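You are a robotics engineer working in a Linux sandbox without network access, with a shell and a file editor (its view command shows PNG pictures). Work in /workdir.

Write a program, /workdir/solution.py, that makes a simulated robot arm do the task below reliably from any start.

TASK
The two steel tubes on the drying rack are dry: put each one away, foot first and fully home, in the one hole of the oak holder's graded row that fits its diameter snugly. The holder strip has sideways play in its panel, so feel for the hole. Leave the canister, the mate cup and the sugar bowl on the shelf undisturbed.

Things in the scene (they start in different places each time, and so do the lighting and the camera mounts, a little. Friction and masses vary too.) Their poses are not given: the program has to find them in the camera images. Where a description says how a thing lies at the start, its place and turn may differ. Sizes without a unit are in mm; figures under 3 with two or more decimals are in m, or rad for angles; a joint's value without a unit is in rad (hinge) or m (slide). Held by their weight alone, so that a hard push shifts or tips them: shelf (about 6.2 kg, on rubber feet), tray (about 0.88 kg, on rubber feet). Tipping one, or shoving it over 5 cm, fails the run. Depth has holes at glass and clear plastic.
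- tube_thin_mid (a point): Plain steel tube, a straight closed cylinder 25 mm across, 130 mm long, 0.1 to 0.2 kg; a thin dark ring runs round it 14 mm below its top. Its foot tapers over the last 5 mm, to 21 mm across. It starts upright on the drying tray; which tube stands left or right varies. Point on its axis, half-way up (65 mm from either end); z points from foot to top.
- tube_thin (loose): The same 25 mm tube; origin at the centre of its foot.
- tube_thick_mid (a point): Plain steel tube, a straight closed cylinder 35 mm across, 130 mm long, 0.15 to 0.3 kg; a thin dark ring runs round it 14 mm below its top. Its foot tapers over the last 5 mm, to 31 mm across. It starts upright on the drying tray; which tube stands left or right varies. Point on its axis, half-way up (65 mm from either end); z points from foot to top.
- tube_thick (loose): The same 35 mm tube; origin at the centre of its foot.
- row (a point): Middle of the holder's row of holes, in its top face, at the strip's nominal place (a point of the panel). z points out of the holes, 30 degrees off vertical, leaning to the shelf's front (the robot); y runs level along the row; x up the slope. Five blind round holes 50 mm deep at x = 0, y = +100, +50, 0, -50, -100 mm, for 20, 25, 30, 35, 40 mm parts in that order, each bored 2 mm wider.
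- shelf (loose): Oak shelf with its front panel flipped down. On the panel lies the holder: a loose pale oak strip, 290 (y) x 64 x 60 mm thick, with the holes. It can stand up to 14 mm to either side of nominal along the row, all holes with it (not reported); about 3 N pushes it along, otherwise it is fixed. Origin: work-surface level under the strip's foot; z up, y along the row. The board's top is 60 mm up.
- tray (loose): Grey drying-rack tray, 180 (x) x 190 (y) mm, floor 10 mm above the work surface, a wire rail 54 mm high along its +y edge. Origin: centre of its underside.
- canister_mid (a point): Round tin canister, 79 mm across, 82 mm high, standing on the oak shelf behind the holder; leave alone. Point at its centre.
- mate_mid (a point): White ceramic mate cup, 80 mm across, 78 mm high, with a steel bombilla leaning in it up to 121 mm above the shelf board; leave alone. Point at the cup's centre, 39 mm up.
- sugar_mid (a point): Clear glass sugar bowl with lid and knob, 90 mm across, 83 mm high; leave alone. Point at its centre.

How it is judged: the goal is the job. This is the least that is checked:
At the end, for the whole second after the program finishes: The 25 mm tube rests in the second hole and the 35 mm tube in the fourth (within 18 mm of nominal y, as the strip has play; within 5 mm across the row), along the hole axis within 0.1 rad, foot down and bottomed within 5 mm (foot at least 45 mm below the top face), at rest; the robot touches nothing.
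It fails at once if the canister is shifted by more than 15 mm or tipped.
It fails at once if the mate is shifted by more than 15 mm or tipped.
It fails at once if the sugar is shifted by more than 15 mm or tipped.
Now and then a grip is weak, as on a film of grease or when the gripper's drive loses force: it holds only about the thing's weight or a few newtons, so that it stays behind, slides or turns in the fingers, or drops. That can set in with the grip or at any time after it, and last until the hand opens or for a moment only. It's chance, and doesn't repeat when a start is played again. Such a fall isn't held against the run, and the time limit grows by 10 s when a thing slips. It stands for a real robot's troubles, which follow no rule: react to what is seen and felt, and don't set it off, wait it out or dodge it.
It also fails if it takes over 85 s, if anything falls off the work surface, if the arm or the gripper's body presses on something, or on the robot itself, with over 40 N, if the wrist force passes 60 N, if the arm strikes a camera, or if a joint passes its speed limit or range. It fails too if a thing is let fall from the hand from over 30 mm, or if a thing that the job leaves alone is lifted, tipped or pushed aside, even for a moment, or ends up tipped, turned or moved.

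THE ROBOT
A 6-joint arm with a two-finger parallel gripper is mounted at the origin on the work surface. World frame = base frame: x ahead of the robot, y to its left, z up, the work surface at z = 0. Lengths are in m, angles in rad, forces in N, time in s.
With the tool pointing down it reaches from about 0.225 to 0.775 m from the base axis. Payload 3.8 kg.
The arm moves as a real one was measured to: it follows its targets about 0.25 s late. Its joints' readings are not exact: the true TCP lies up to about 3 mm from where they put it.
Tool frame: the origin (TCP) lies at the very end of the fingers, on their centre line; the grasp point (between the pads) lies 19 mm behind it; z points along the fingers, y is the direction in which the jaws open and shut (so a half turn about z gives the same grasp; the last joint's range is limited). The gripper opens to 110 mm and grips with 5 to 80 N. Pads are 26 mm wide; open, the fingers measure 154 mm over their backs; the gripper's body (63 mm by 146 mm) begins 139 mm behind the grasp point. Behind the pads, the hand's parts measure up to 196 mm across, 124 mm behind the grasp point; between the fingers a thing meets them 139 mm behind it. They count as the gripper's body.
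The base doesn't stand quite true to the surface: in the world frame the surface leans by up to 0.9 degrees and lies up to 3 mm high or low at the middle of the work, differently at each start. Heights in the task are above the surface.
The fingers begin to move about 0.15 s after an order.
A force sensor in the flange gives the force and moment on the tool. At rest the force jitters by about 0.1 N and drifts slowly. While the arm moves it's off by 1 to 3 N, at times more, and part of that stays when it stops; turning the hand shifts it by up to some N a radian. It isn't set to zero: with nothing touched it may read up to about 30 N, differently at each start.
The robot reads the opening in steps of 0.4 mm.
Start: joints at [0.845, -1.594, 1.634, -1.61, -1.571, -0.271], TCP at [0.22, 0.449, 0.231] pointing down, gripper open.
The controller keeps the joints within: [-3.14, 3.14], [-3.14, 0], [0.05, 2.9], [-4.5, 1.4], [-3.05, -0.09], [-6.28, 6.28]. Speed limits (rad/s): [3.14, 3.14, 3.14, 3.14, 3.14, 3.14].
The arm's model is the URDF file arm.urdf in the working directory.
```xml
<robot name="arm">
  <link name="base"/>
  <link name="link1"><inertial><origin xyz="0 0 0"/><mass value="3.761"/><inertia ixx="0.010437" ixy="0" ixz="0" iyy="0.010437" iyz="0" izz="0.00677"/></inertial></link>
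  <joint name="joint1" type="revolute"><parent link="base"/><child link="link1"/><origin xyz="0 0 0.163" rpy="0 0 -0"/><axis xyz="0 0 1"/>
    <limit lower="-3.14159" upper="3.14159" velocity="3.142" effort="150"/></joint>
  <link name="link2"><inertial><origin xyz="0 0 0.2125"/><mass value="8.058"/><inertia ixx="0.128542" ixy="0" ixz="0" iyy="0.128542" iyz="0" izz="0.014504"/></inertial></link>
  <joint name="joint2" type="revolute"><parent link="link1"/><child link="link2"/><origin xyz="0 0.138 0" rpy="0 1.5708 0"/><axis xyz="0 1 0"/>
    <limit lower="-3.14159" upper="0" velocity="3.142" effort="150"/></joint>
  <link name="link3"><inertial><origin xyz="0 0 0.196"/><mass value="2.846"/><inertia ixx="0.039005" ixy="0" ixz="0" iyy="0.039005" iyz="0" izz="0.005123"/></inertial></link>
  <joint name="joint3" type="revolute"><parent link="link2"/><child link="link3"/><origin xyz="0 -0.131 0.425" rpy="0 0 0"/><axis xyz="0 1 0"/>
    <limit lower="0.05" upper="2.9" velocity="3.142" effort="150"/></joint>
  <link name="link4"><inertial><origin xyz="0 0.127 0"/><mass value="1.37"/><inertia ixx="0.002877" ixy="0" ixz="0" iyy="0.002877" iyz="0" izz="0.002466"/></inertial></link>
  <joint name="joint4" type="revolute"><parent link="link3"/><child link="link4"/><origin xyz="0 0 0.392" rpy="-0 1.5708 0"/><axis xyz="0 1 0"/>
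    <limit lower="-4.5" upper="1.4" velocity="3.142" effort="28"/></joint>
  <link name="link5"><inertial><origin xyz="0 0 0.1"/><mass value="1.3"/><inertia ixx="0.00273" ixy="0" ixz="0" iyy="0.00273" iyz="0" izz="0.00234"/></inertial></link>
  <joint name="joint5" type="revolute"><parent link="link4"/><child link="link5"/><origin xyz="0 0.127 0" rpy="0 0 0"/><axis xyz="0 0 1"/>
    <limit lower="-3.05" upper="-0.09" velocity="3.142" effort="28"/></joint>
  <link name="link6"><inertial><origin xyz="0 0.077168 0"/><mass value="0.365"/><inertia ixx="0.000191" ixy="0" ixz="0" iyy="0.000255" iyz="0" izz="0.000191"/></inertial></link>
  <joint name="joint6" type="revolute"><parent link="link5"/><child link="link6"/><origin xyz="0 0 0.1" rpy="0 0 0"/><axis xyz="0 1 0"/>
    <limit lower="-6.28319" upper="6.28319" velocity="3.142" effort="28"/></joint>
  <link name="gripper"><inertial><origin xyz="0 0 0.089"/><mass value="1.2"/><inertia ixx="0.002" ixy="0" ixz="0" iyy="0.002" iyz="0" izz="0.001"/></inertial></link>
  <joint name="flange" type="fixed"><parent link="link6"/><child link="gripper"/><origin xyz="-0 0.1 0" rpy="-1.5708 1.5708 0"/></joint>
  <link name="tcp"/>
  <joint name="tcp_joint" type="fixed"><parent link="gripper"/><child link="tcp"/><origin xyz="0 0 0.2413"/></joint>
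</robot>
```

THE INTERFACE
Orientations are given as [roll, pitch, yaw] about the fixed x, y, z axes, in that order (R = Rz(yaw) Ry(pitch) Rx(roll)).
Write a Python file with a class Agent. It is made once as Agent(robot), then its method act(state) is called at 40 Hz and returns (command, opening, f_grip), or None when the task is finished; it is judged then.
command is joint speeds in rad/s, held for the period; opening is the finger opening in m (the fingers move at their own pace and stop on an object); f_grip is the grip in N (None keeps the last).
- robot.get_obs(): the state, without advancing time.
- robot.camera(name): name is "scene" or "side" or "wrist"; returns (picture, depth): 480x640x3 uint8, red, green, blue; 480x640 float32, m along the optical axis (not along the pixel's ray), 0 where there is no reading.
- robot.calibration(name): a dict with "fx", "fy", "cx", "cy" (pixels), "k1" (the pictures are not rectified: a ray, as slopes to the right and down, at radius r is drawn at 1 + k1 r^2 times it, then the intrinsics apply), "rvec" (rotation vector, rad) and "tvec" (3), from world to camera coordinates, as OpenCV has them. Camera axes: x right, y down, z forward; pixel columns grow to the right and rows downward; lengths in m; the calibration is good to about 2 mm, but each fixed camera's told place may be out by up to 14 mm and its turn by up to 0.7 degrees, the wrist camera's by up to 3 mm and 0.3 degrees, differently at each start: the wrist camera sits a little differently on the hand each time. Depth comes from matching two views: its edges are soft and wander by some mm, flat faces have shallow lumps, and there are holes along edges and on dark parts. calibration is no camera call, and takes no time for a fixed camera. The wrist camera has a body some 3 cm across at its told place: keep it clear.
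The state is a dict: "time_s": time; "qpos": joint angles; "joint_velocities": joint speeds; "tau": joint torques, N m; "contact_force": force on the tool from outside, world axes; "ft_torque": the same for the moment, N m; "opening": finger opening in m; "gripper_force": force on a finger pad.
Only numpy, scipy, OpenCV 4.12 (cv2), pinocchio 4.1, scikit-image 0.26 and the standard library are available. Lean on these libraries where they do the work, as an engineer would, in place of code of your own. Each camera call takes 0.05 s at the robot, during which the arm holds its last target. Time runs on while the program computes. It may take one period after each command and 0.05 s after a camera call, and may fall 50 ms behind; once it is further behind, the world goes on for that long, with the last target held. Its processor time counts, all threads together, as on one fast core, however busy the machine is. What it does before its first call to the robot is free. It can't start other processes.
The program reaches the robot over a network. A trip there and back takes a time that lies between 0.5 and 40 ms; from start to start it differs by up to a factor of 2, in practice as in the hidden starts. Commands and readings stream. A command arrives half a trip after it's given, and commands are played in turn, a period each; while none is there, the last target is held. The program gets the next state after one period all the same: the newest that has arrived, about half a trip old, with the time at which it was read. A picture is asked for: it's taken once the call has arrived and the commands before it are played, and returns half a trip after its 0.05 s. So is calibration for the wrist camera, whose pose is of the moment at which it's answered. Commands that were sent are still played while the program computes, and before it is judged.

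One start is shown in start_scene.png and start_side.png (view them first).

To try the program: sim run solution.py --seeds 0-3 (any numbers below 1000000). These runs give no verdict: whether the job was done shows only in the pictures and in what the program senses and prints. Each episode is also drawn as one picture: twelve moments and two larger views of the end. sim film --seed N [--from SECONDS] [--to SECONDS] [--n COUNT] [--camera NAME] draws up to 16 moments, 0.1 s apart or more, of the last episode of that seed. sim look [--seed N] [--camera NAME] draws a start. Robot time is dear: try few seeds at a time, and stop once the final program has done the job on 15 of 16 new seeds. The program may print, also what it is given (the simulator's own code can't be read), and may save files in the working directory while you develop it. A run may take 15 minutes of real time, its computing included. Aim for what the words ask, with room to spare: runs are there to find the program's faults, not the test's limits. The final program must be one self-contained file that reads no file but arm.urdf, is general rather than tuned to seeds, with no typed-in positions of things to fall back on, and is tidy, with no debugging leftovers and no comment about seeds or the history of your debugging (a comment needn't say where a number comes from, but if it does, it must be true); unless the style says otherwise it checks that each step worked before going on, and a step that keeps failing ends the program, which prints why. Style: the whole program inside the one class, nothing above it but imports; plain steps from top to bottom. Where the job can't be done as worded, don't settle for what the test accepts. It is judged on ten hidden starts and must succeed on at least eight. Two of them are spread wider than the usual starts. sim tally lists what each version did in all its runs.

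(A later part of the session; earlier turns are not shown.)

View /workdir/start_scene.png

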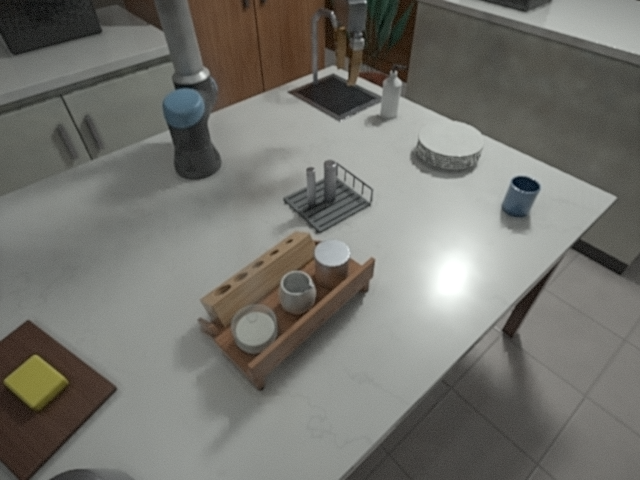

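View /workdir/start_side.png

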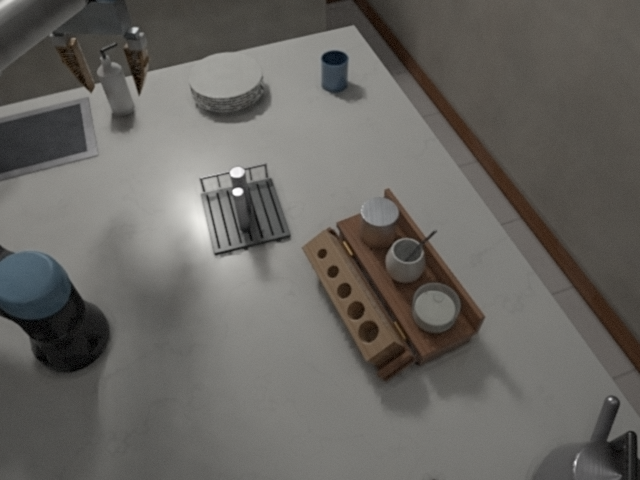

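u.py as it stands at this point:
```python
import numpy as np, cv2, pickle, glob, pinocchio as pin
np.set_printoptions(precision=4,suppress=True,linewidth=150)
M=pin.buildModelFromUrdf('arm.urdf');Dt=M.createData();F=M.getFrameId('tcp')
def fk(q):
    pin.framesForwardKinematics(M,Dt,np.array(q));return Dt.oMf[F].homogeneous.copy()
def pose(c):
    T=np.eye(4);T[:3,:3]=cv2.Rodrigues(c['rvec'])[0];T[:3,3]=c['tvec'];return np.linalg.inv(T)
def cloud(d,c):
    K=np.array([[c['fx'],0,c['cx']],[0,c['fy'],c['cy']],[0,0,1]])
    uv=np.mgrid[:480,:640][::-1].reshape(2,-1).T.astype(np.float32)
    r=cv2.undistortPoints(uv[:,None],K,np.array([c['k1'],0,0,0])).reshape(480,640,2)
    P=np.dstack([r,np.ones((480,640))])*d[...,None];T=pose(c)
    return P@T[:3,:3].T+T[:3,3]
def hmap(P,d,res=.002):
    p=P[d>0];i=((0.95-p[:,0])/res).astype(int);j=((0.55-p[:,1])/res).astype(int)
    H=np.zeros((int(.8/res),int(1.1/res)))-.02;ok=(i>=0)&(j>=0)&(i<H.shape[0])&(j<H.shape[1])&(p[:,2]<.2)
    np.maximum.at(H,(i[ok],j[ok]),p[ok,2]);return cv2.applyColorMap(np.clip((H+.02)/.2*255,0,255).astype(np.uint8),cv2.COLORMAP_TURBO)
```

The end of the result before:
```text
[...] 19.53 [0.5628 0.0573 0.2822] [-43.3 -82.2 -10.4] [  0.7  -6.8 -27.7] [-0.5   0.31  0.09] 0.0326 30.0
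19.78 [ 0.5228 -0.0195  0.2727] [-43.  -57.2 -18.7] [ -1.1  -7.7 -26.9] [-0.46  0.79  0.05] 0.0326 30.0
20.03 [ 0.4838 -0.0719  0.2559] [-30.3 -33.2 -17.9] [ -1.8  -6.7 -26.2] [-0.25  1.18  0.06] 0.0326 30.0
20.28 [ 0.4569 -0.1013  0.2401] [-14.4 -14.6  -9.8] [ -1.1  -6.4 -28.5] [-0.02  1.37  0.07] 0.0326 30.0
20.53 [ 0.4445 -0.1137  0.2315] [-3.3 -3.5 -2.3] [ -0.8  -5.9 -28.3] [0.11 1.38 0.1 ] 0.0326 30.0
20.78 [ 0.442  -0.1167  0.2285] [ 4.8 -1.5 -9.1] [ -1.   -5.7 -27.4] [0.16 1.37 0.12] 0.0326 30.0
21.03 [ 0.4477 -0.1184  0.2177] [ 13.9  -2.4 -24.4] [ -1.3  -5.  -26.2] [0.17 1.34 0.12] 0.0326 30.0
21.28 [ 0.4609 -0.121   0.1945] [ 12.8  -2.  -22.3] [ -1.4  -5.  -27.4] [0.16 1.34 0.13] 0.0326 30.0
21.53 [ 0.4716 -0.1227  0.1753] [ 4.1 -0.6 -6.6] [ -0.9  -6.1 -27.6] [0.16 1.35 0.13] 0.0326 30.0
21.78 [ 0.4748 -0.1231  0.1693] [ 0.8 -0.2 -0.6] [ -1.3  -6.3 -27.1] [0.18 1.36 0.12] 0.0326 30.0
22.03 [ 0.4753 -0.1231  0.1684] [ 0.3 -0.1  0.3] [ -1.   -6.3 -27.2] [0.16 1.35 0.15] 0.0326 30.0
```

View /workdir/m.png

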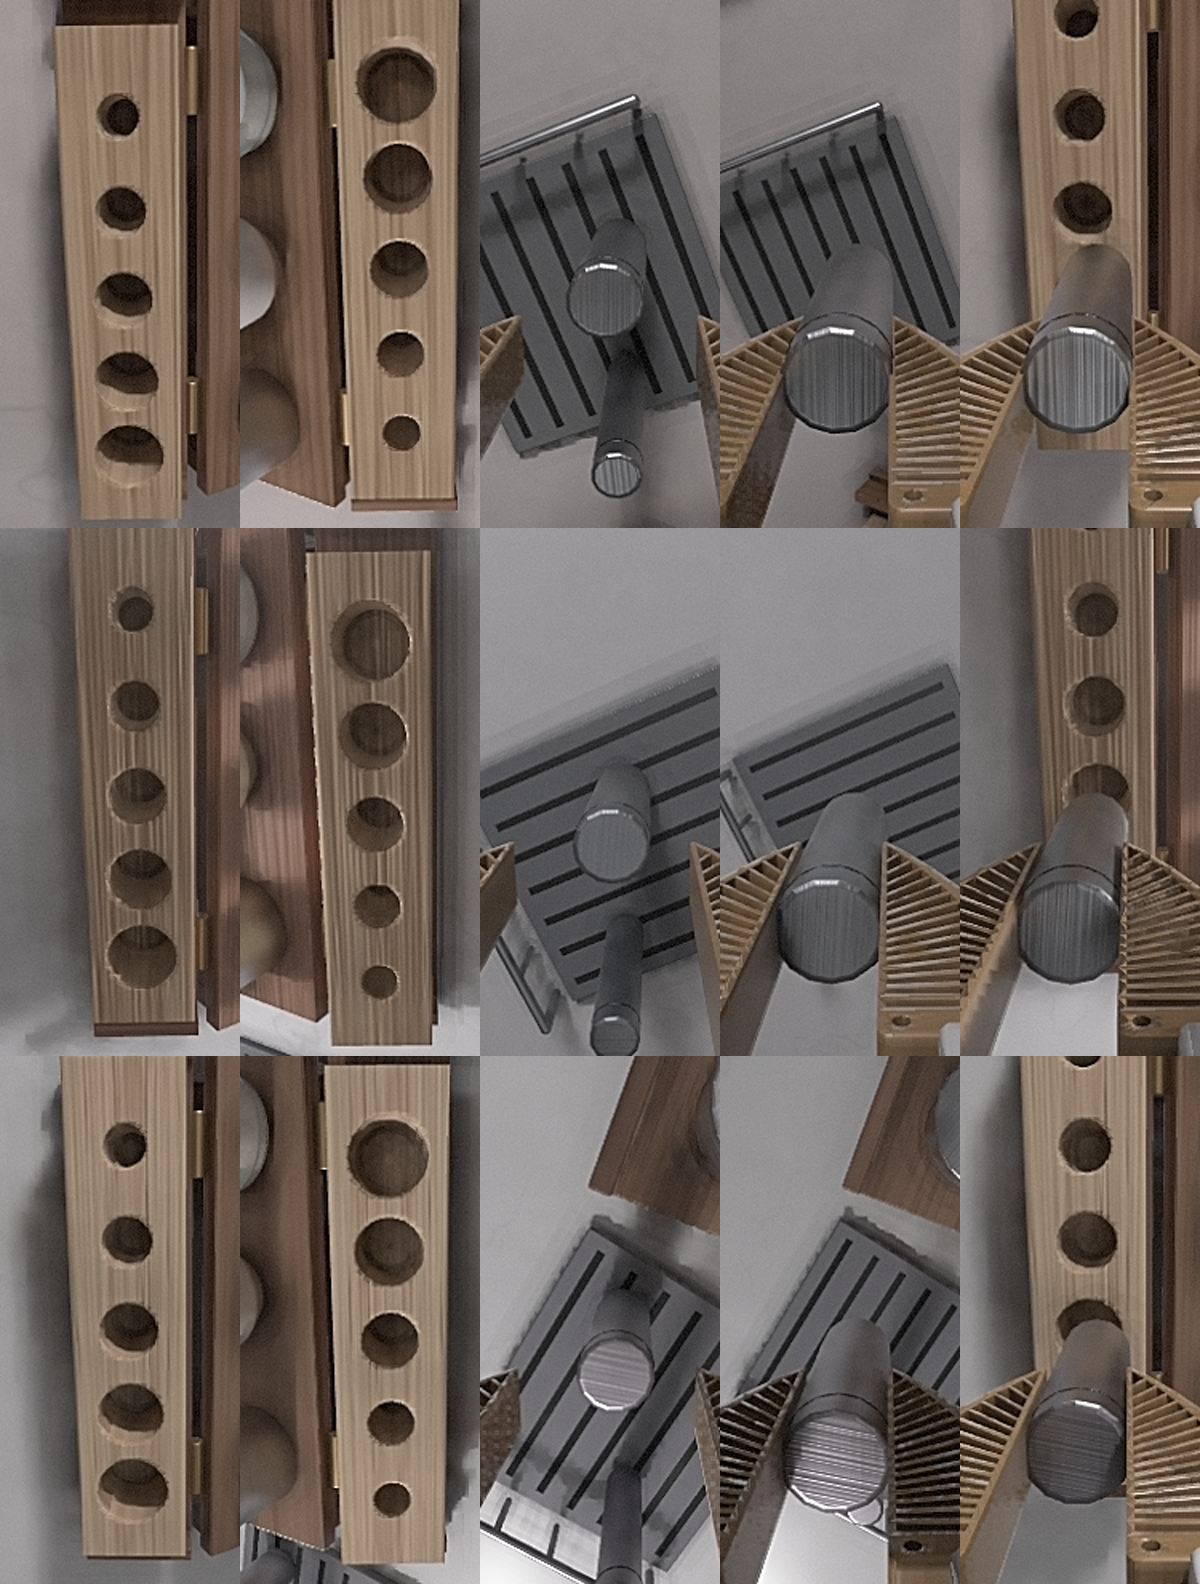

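```bash
cd /workdir; cat > t2.py <<'E'
from u import *
from scipy import ndimage, optimize
from scipy.spatial.transform import Rotation
HY=np.array([.1,.05,0,-.05,-.1]);HR=np.array([22,27,32,37,42])/2000
def proj(p,c):
    l=p@cv2.Rodrigues(c['rvec'])[0].T+c['tvec'];s=l[...,:2]/l[...,2:]
    s=s*(1+c['k1']*(s**2).sum(-1,keepdims=True));return (s*[c['fx'],c['fy']]+[c['cx'],c['cy']]).astype(np.float32)
ims=[];prof=[]
for f in sorted(glob.glob('d/look*')):
    D=pickle.load(open(f,'rb'));TA=fk(D['A'][3]['qpos']);res={}
    for k in 'AC':
        im,d,c,st=D[k];P=cloud(d,c)
        R=np.c_[-TA[:3,1],-TA[:3,0],-TA[:3,2]];o=TA[:3,3]+.1*TA[:3,2];R0=R.copy();o0=o.copy()
        for t in (.02,.008,.003,.0015,.001):
            l=(P[d>0]-o)@R;l=l[(abs(l[:,0])<.03)&(abs(l[:,1])<.13)&(abs(l[:,2])<t)]
            if t>.005: o=o+R[:,2]*np.median(l[:,2]);continue
            w=np.linalg.lstsq(np.c_[l[:,:2],np.ones(len(l))],l[:,2],rcond=None)[0]
            o=o+R[:,2]*w[2];R=R@Rotation.from_rotvec([w[1],-w[0],0]).as_matrix()
        print(k,'tilt',np.degrees(np.arccos(R[2,2])),np.degrees(R0.T@R[:,2])[:2],l[:,2].std())
        g=np.stack(np.meshgrid(np.arange(-70,71),np.arange(-190,191)),-1)*.001
        uv=proj(o+g@R[:,:2].T,c);h=np.where(d>0,(P-o)@R[:,2],np.nan).astype(np.float32)
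        H=cv2.remap(h,uv,None,cv2.INTER_NEAREST);E=((abs(H)<.003)*1.-(H<-.003)).astype(np.float32)
        best=(-1e9,)
        tg=g[40:-40,28:-28]
        for a in np.radians(np.arange(-6,6.1,.5)):
            q=tg@Rotation.from_euler('z',a).as_matrix()[:2,:2]
            T=(abs(q[...,0])<.032)&(np.hypot(q[...,:1],q[...,1:]-HY)>HR).all(-1)&(abs(q[...,1])<.145)
            _,v,_,ij=cv2.minMaxLoc(cv2.matchTemplate(E,np.float32(T*2.-1),cv2.TM_CCORR))
            if v>best[0]:best=(v,a,ij)
        v,a,ij=best;o=o+R[:,:2]@(np.array(ij)-[28,40])*.001;R=R@Rotation.from_euler('z',a).as_matrix()
        print('  depth',v/T.size,np.degrees(a),(o-o0)@R0*1e3)
        G=np.log(cv2.GaussianBlur(im.mean(2).astype(np.float32),(0,0),.7)+5)
        an=np.linspace(0,2*np.pi,48,endpoint=False);U=np.tile(np.c_[np.cos(an),np.sin(an)],(5,1));C=np.c_[np.zeros(240),np.repeat(HY,48)];r=np.repeat(HR,48)
        for span in (.003,.002):
            s=np.arange(-span,span+1e-6,.0002)
            pts=C[:,None]+U[:,None]*(r[:,None]+s)[...,None]
            uv=proj(o+pts@R[:,:2].T,c);V=ndimage.map_coordinates(G,[uv[...,1],uv[...,0]],order=1)
            gr=ndimage.gaussian_filter1d(V,2,axis=1,order=1);e=s[gr.argmax(1)];ok=gr.max(1)>.012
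            A=np.c_[U,-U[:,0]*C[:,1],U[:,1]*C[:,1],np.ones(240)]
            x=optimize.least_squares(lambda x:(A@x-e*1e3)[ok],np.zeros(5),loss='cauchy',f_scale=.3);w=x.x/1e3
            o=o+R[:,:2]@w[:2];R=R@Rotation.from_euler('z',w[2]).as_matrix()
            print('  edge',ok.sum(),(abs(x.fun)<.5).sum(),x.x,(o-o0)@R0*1e3,np.degrees(R[:,1]@R0[:,0]))
        g=np.stack(np.meshgrid(np.arange(-120,121),np.arange(-470,471)),-1)*.001/3
        I=cv2.remap(im[...,::-1],proj(o+g@R[:,:2].T,c),None,cv2.INTER_CUBIC)
        for p in (C+U*r[:,None]): cv2.circle(I,tuple(np.round(p*3000+[120,470]).astype(int)),0,(0,255,0))
        ims.append(I)
    for k in 'UHI':
        im,d,c,st=D[k];T=fk(st['qpos']);l=(cloud(d,c)[d>0]-T[:3,3])@T[:3,:3]
        s=l[(abs(l[:,1])<.006)&(abs(l[:,0])<.04)&(l[:,2]<.17)&(l[:,2]>-.1)]
        I=np.zeros((850,200,3),np.uint8)
        for p in s: cv2.circle(I,(int(p[0]*3000+100),int(p[2]*3000+300)),0,(255,255,255))
        for x in (-17.5,17.5): I[::6,int(100+3*x)]=(0,0,255)
        prof.append(I)
        z=np.median(s[abs(s[:,0])<.008,2]);cp=l[(np.hypot(l[:,0],l[:,1])<.024)&(abs(l[:,2]-z)<.003)]
        print(k,z,cp.mean(0),np.percentile(cp[:,:2],[1,99],axis=0).T.ravel())
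cv2.imwrite('m.png',np.hstack(ims));cv2.imwrite('m2.png',np.hstack(prof))
E
python3 t2.py
```

View /workdir/m.png

View /workdir/m2.png

```text
A tilt 30.235385872699357 [-0.223  -0.9504] 0.0005147600127836962
  depth 0.8386945475864764 0.0 [ -7.9997 -10.9985   1.8414]
  edge 197 139 [-0.4661 -0.8907 13.2484  2.7842 -0.3743] [ -8.4658 -11.8891   1.8248] -0.7605077514889474
  edge 185 134 [-0.003   0.031  -0.3832  3.5798 -0.3296] [ -8.4692 -11.8582   1.8253] -0.7385558562639186
C tilt 29.83245075533881 [ 0.1808 -0.9719] 0.0005221273801953596
  depth 0.854954074653117 0.0 [-11.9999  -7.0007   1.9444]
  edge 229 193 [ 0.3161  1.3183 12.1934  0.6514 -0.1953] [-11.6838  -5.6825   1.9658] -0.6973636812595009
  edge 230 192 [ 0.0331  0.0882  0.329   0.2664 -0.1249] [-11.6518  -5.594    1.9672] -0.7162120756272915
U 0.029686684908839918 [-0.0087  0.0022  0.0297] [-0.0232  0.0069 -0.012   0.017 ]
H -0.05568748154193241 [-0.0081 -0.0007 -0.0557] [-0.023   0.0087 -0.018   0.0185]
I -0.055883087354518725 [-0.0078 -0.0007 -0.0558] [-0.023   0.0091 -0.018   0.0182]
A tilt 29.331873637971416 [ 0.6681 -0.159 ] 0.0005106163704235112
  depth 0.8503029118624194 0.0 [-0.9991  6.9998  0.3097]
  edge 239 174 [ 0.4792 -0.9825 14.7738 -0.303  -0.1854] [-0.5199  6.0172  0.3013] -0.8455405984407603
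  edge 238 167 [ 0.0252  0.0246  0.9838 -0.998  -0.1915] [-0.4951  6.0422  0.3011] -0.9018982220358696
C tilt 29.444672252252502 [ 0.5569 -0.3646] 0.0005151443679001864
  depth 0.8585890170021497 0.0 [2.0008 8.9994 0.2804]
  edge 240 210 [ 0.2826  1.4137 15.3187 -1.3426 -0.1373] [ 2.2833 10.4131  0.2867] -0.8760347150154426
  edge 240 206 [ 0.0081  0.0817 -0.127  -2.2341 -0.0967] [ 2.2902 10.4949  0.2871] -0.8687620115400261
U 0.02995425842001468 [-0.0008 -0.0003  0.03  ] [-0.0161  0.0149 -0.0148  0.0138]
H -0.05514223511268093 [-0.0012  0.0016 -0.0551] [-0.016   0.0158 -0.0175  0.0178]
I -0.055020026575154056 [-0.0011  0.0018 -0.0551] [-0.0159  0.016  -0.0175  0.018 ]
A tilt 30.799311449990782 [-0.7999 -0.0977] 0.0005220484230068783
  depth 0.8677740863787375 0.0 [-5.0007  2.9999 -1.9232]
  edge 220 159 [-0.5201 -1.0765  6.5683  4.4999 -0.2436] [-5.5207  1.9234 -1.9323] -0.3767816444535887
  edge 209 162 [ 0.0018 -0.0573  0.1237  4.9652 -0.158 ] [-5.5186  1.8661 -1.9324] -0.3838684221565006
C tilt 31.04978700657839 [-1.0492 -0.2966] 0.0005127626585812493
  depth 0.8612859097127223 0.0 [-6.0005  2.9999 -1.9755]
  edge 240 210 [-0.3712  1.1371  5.2173  2.988  -0.1487] [-6.3717  4.137  -1.9764] -0.30152412330351247
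  edge 240 201 [ 0.0038  0.0227 -0.1431  3.4905 -0.0876] [-6.368   4.1597 -1.9763] -0.29332927261383007
U 0.029360656688336692 [-0.0008 -0.0019  0.0296] [-0.0159  0.0153 -0.0162  0.0124]
H -0.055928434270230004 [-0.001  -0.0004 -0.0558] [-0.0162  0.016  -0.0179  0.0163]
I -0.050982277281840835 [-0.0015 -0.0001 -0.051 ] [-0.0165  0.0153 -0.018   0.0179]
```

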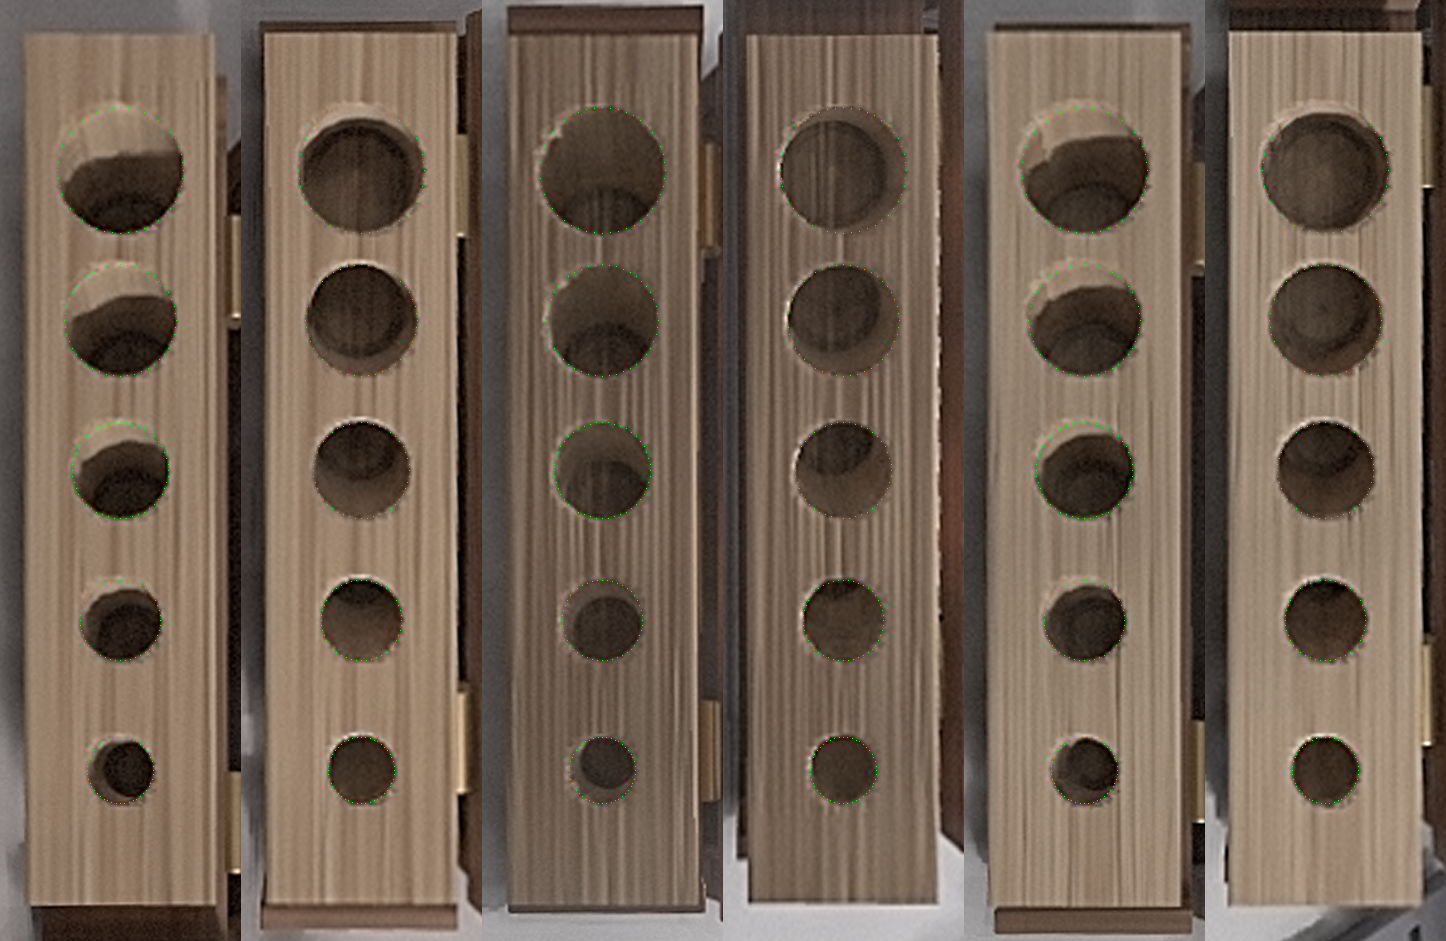

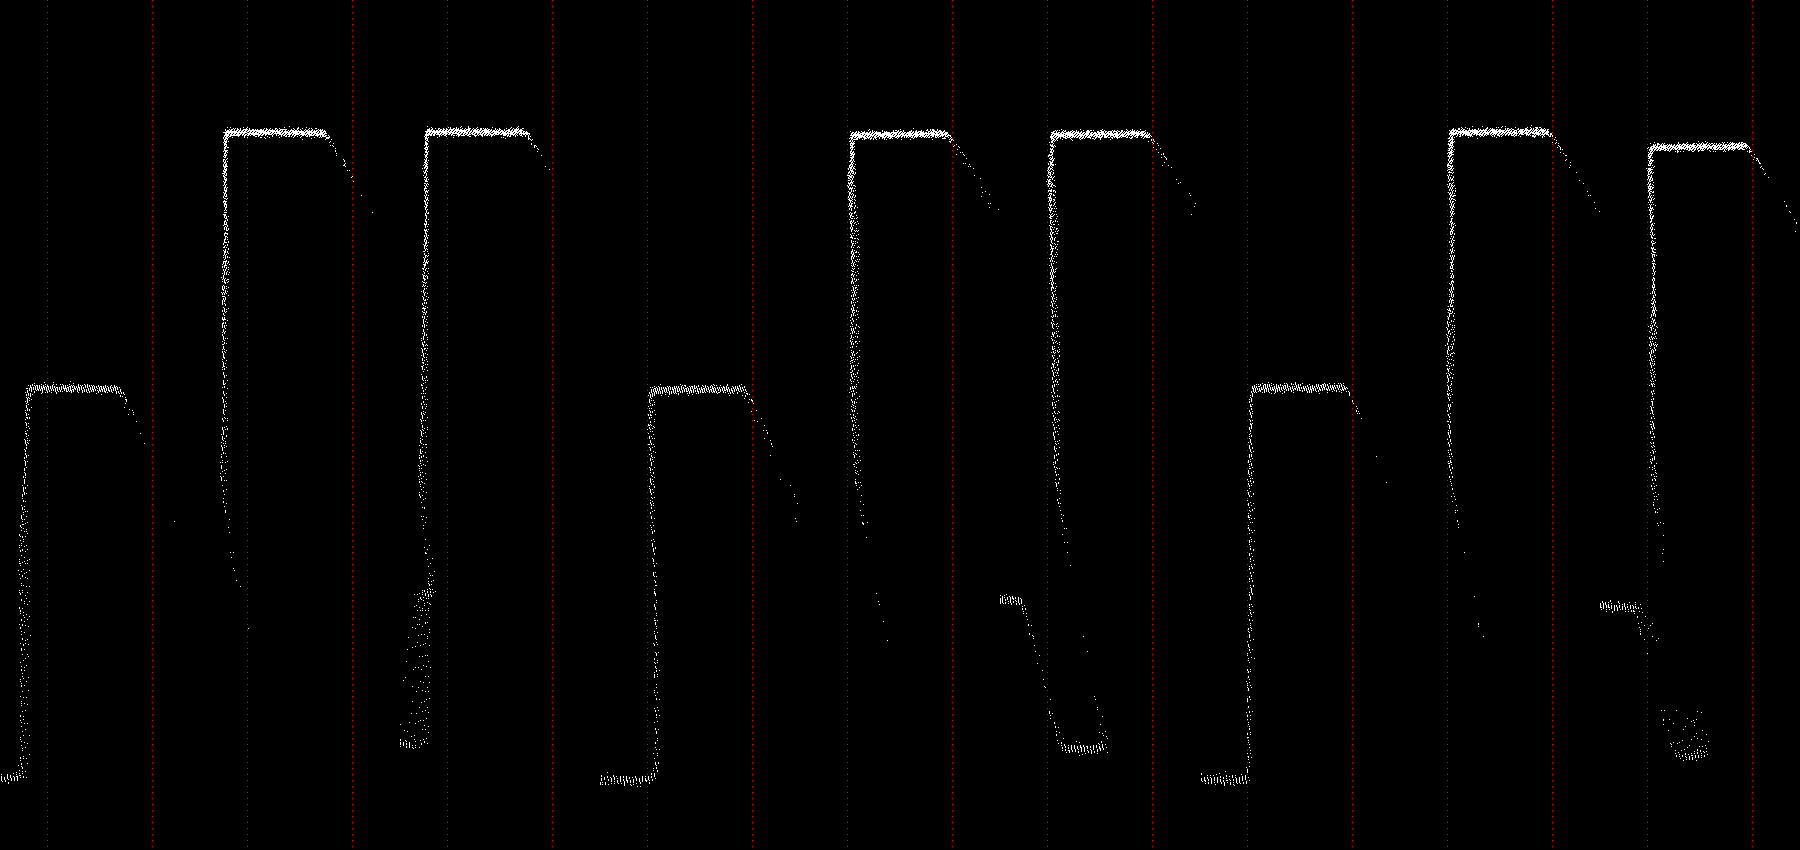

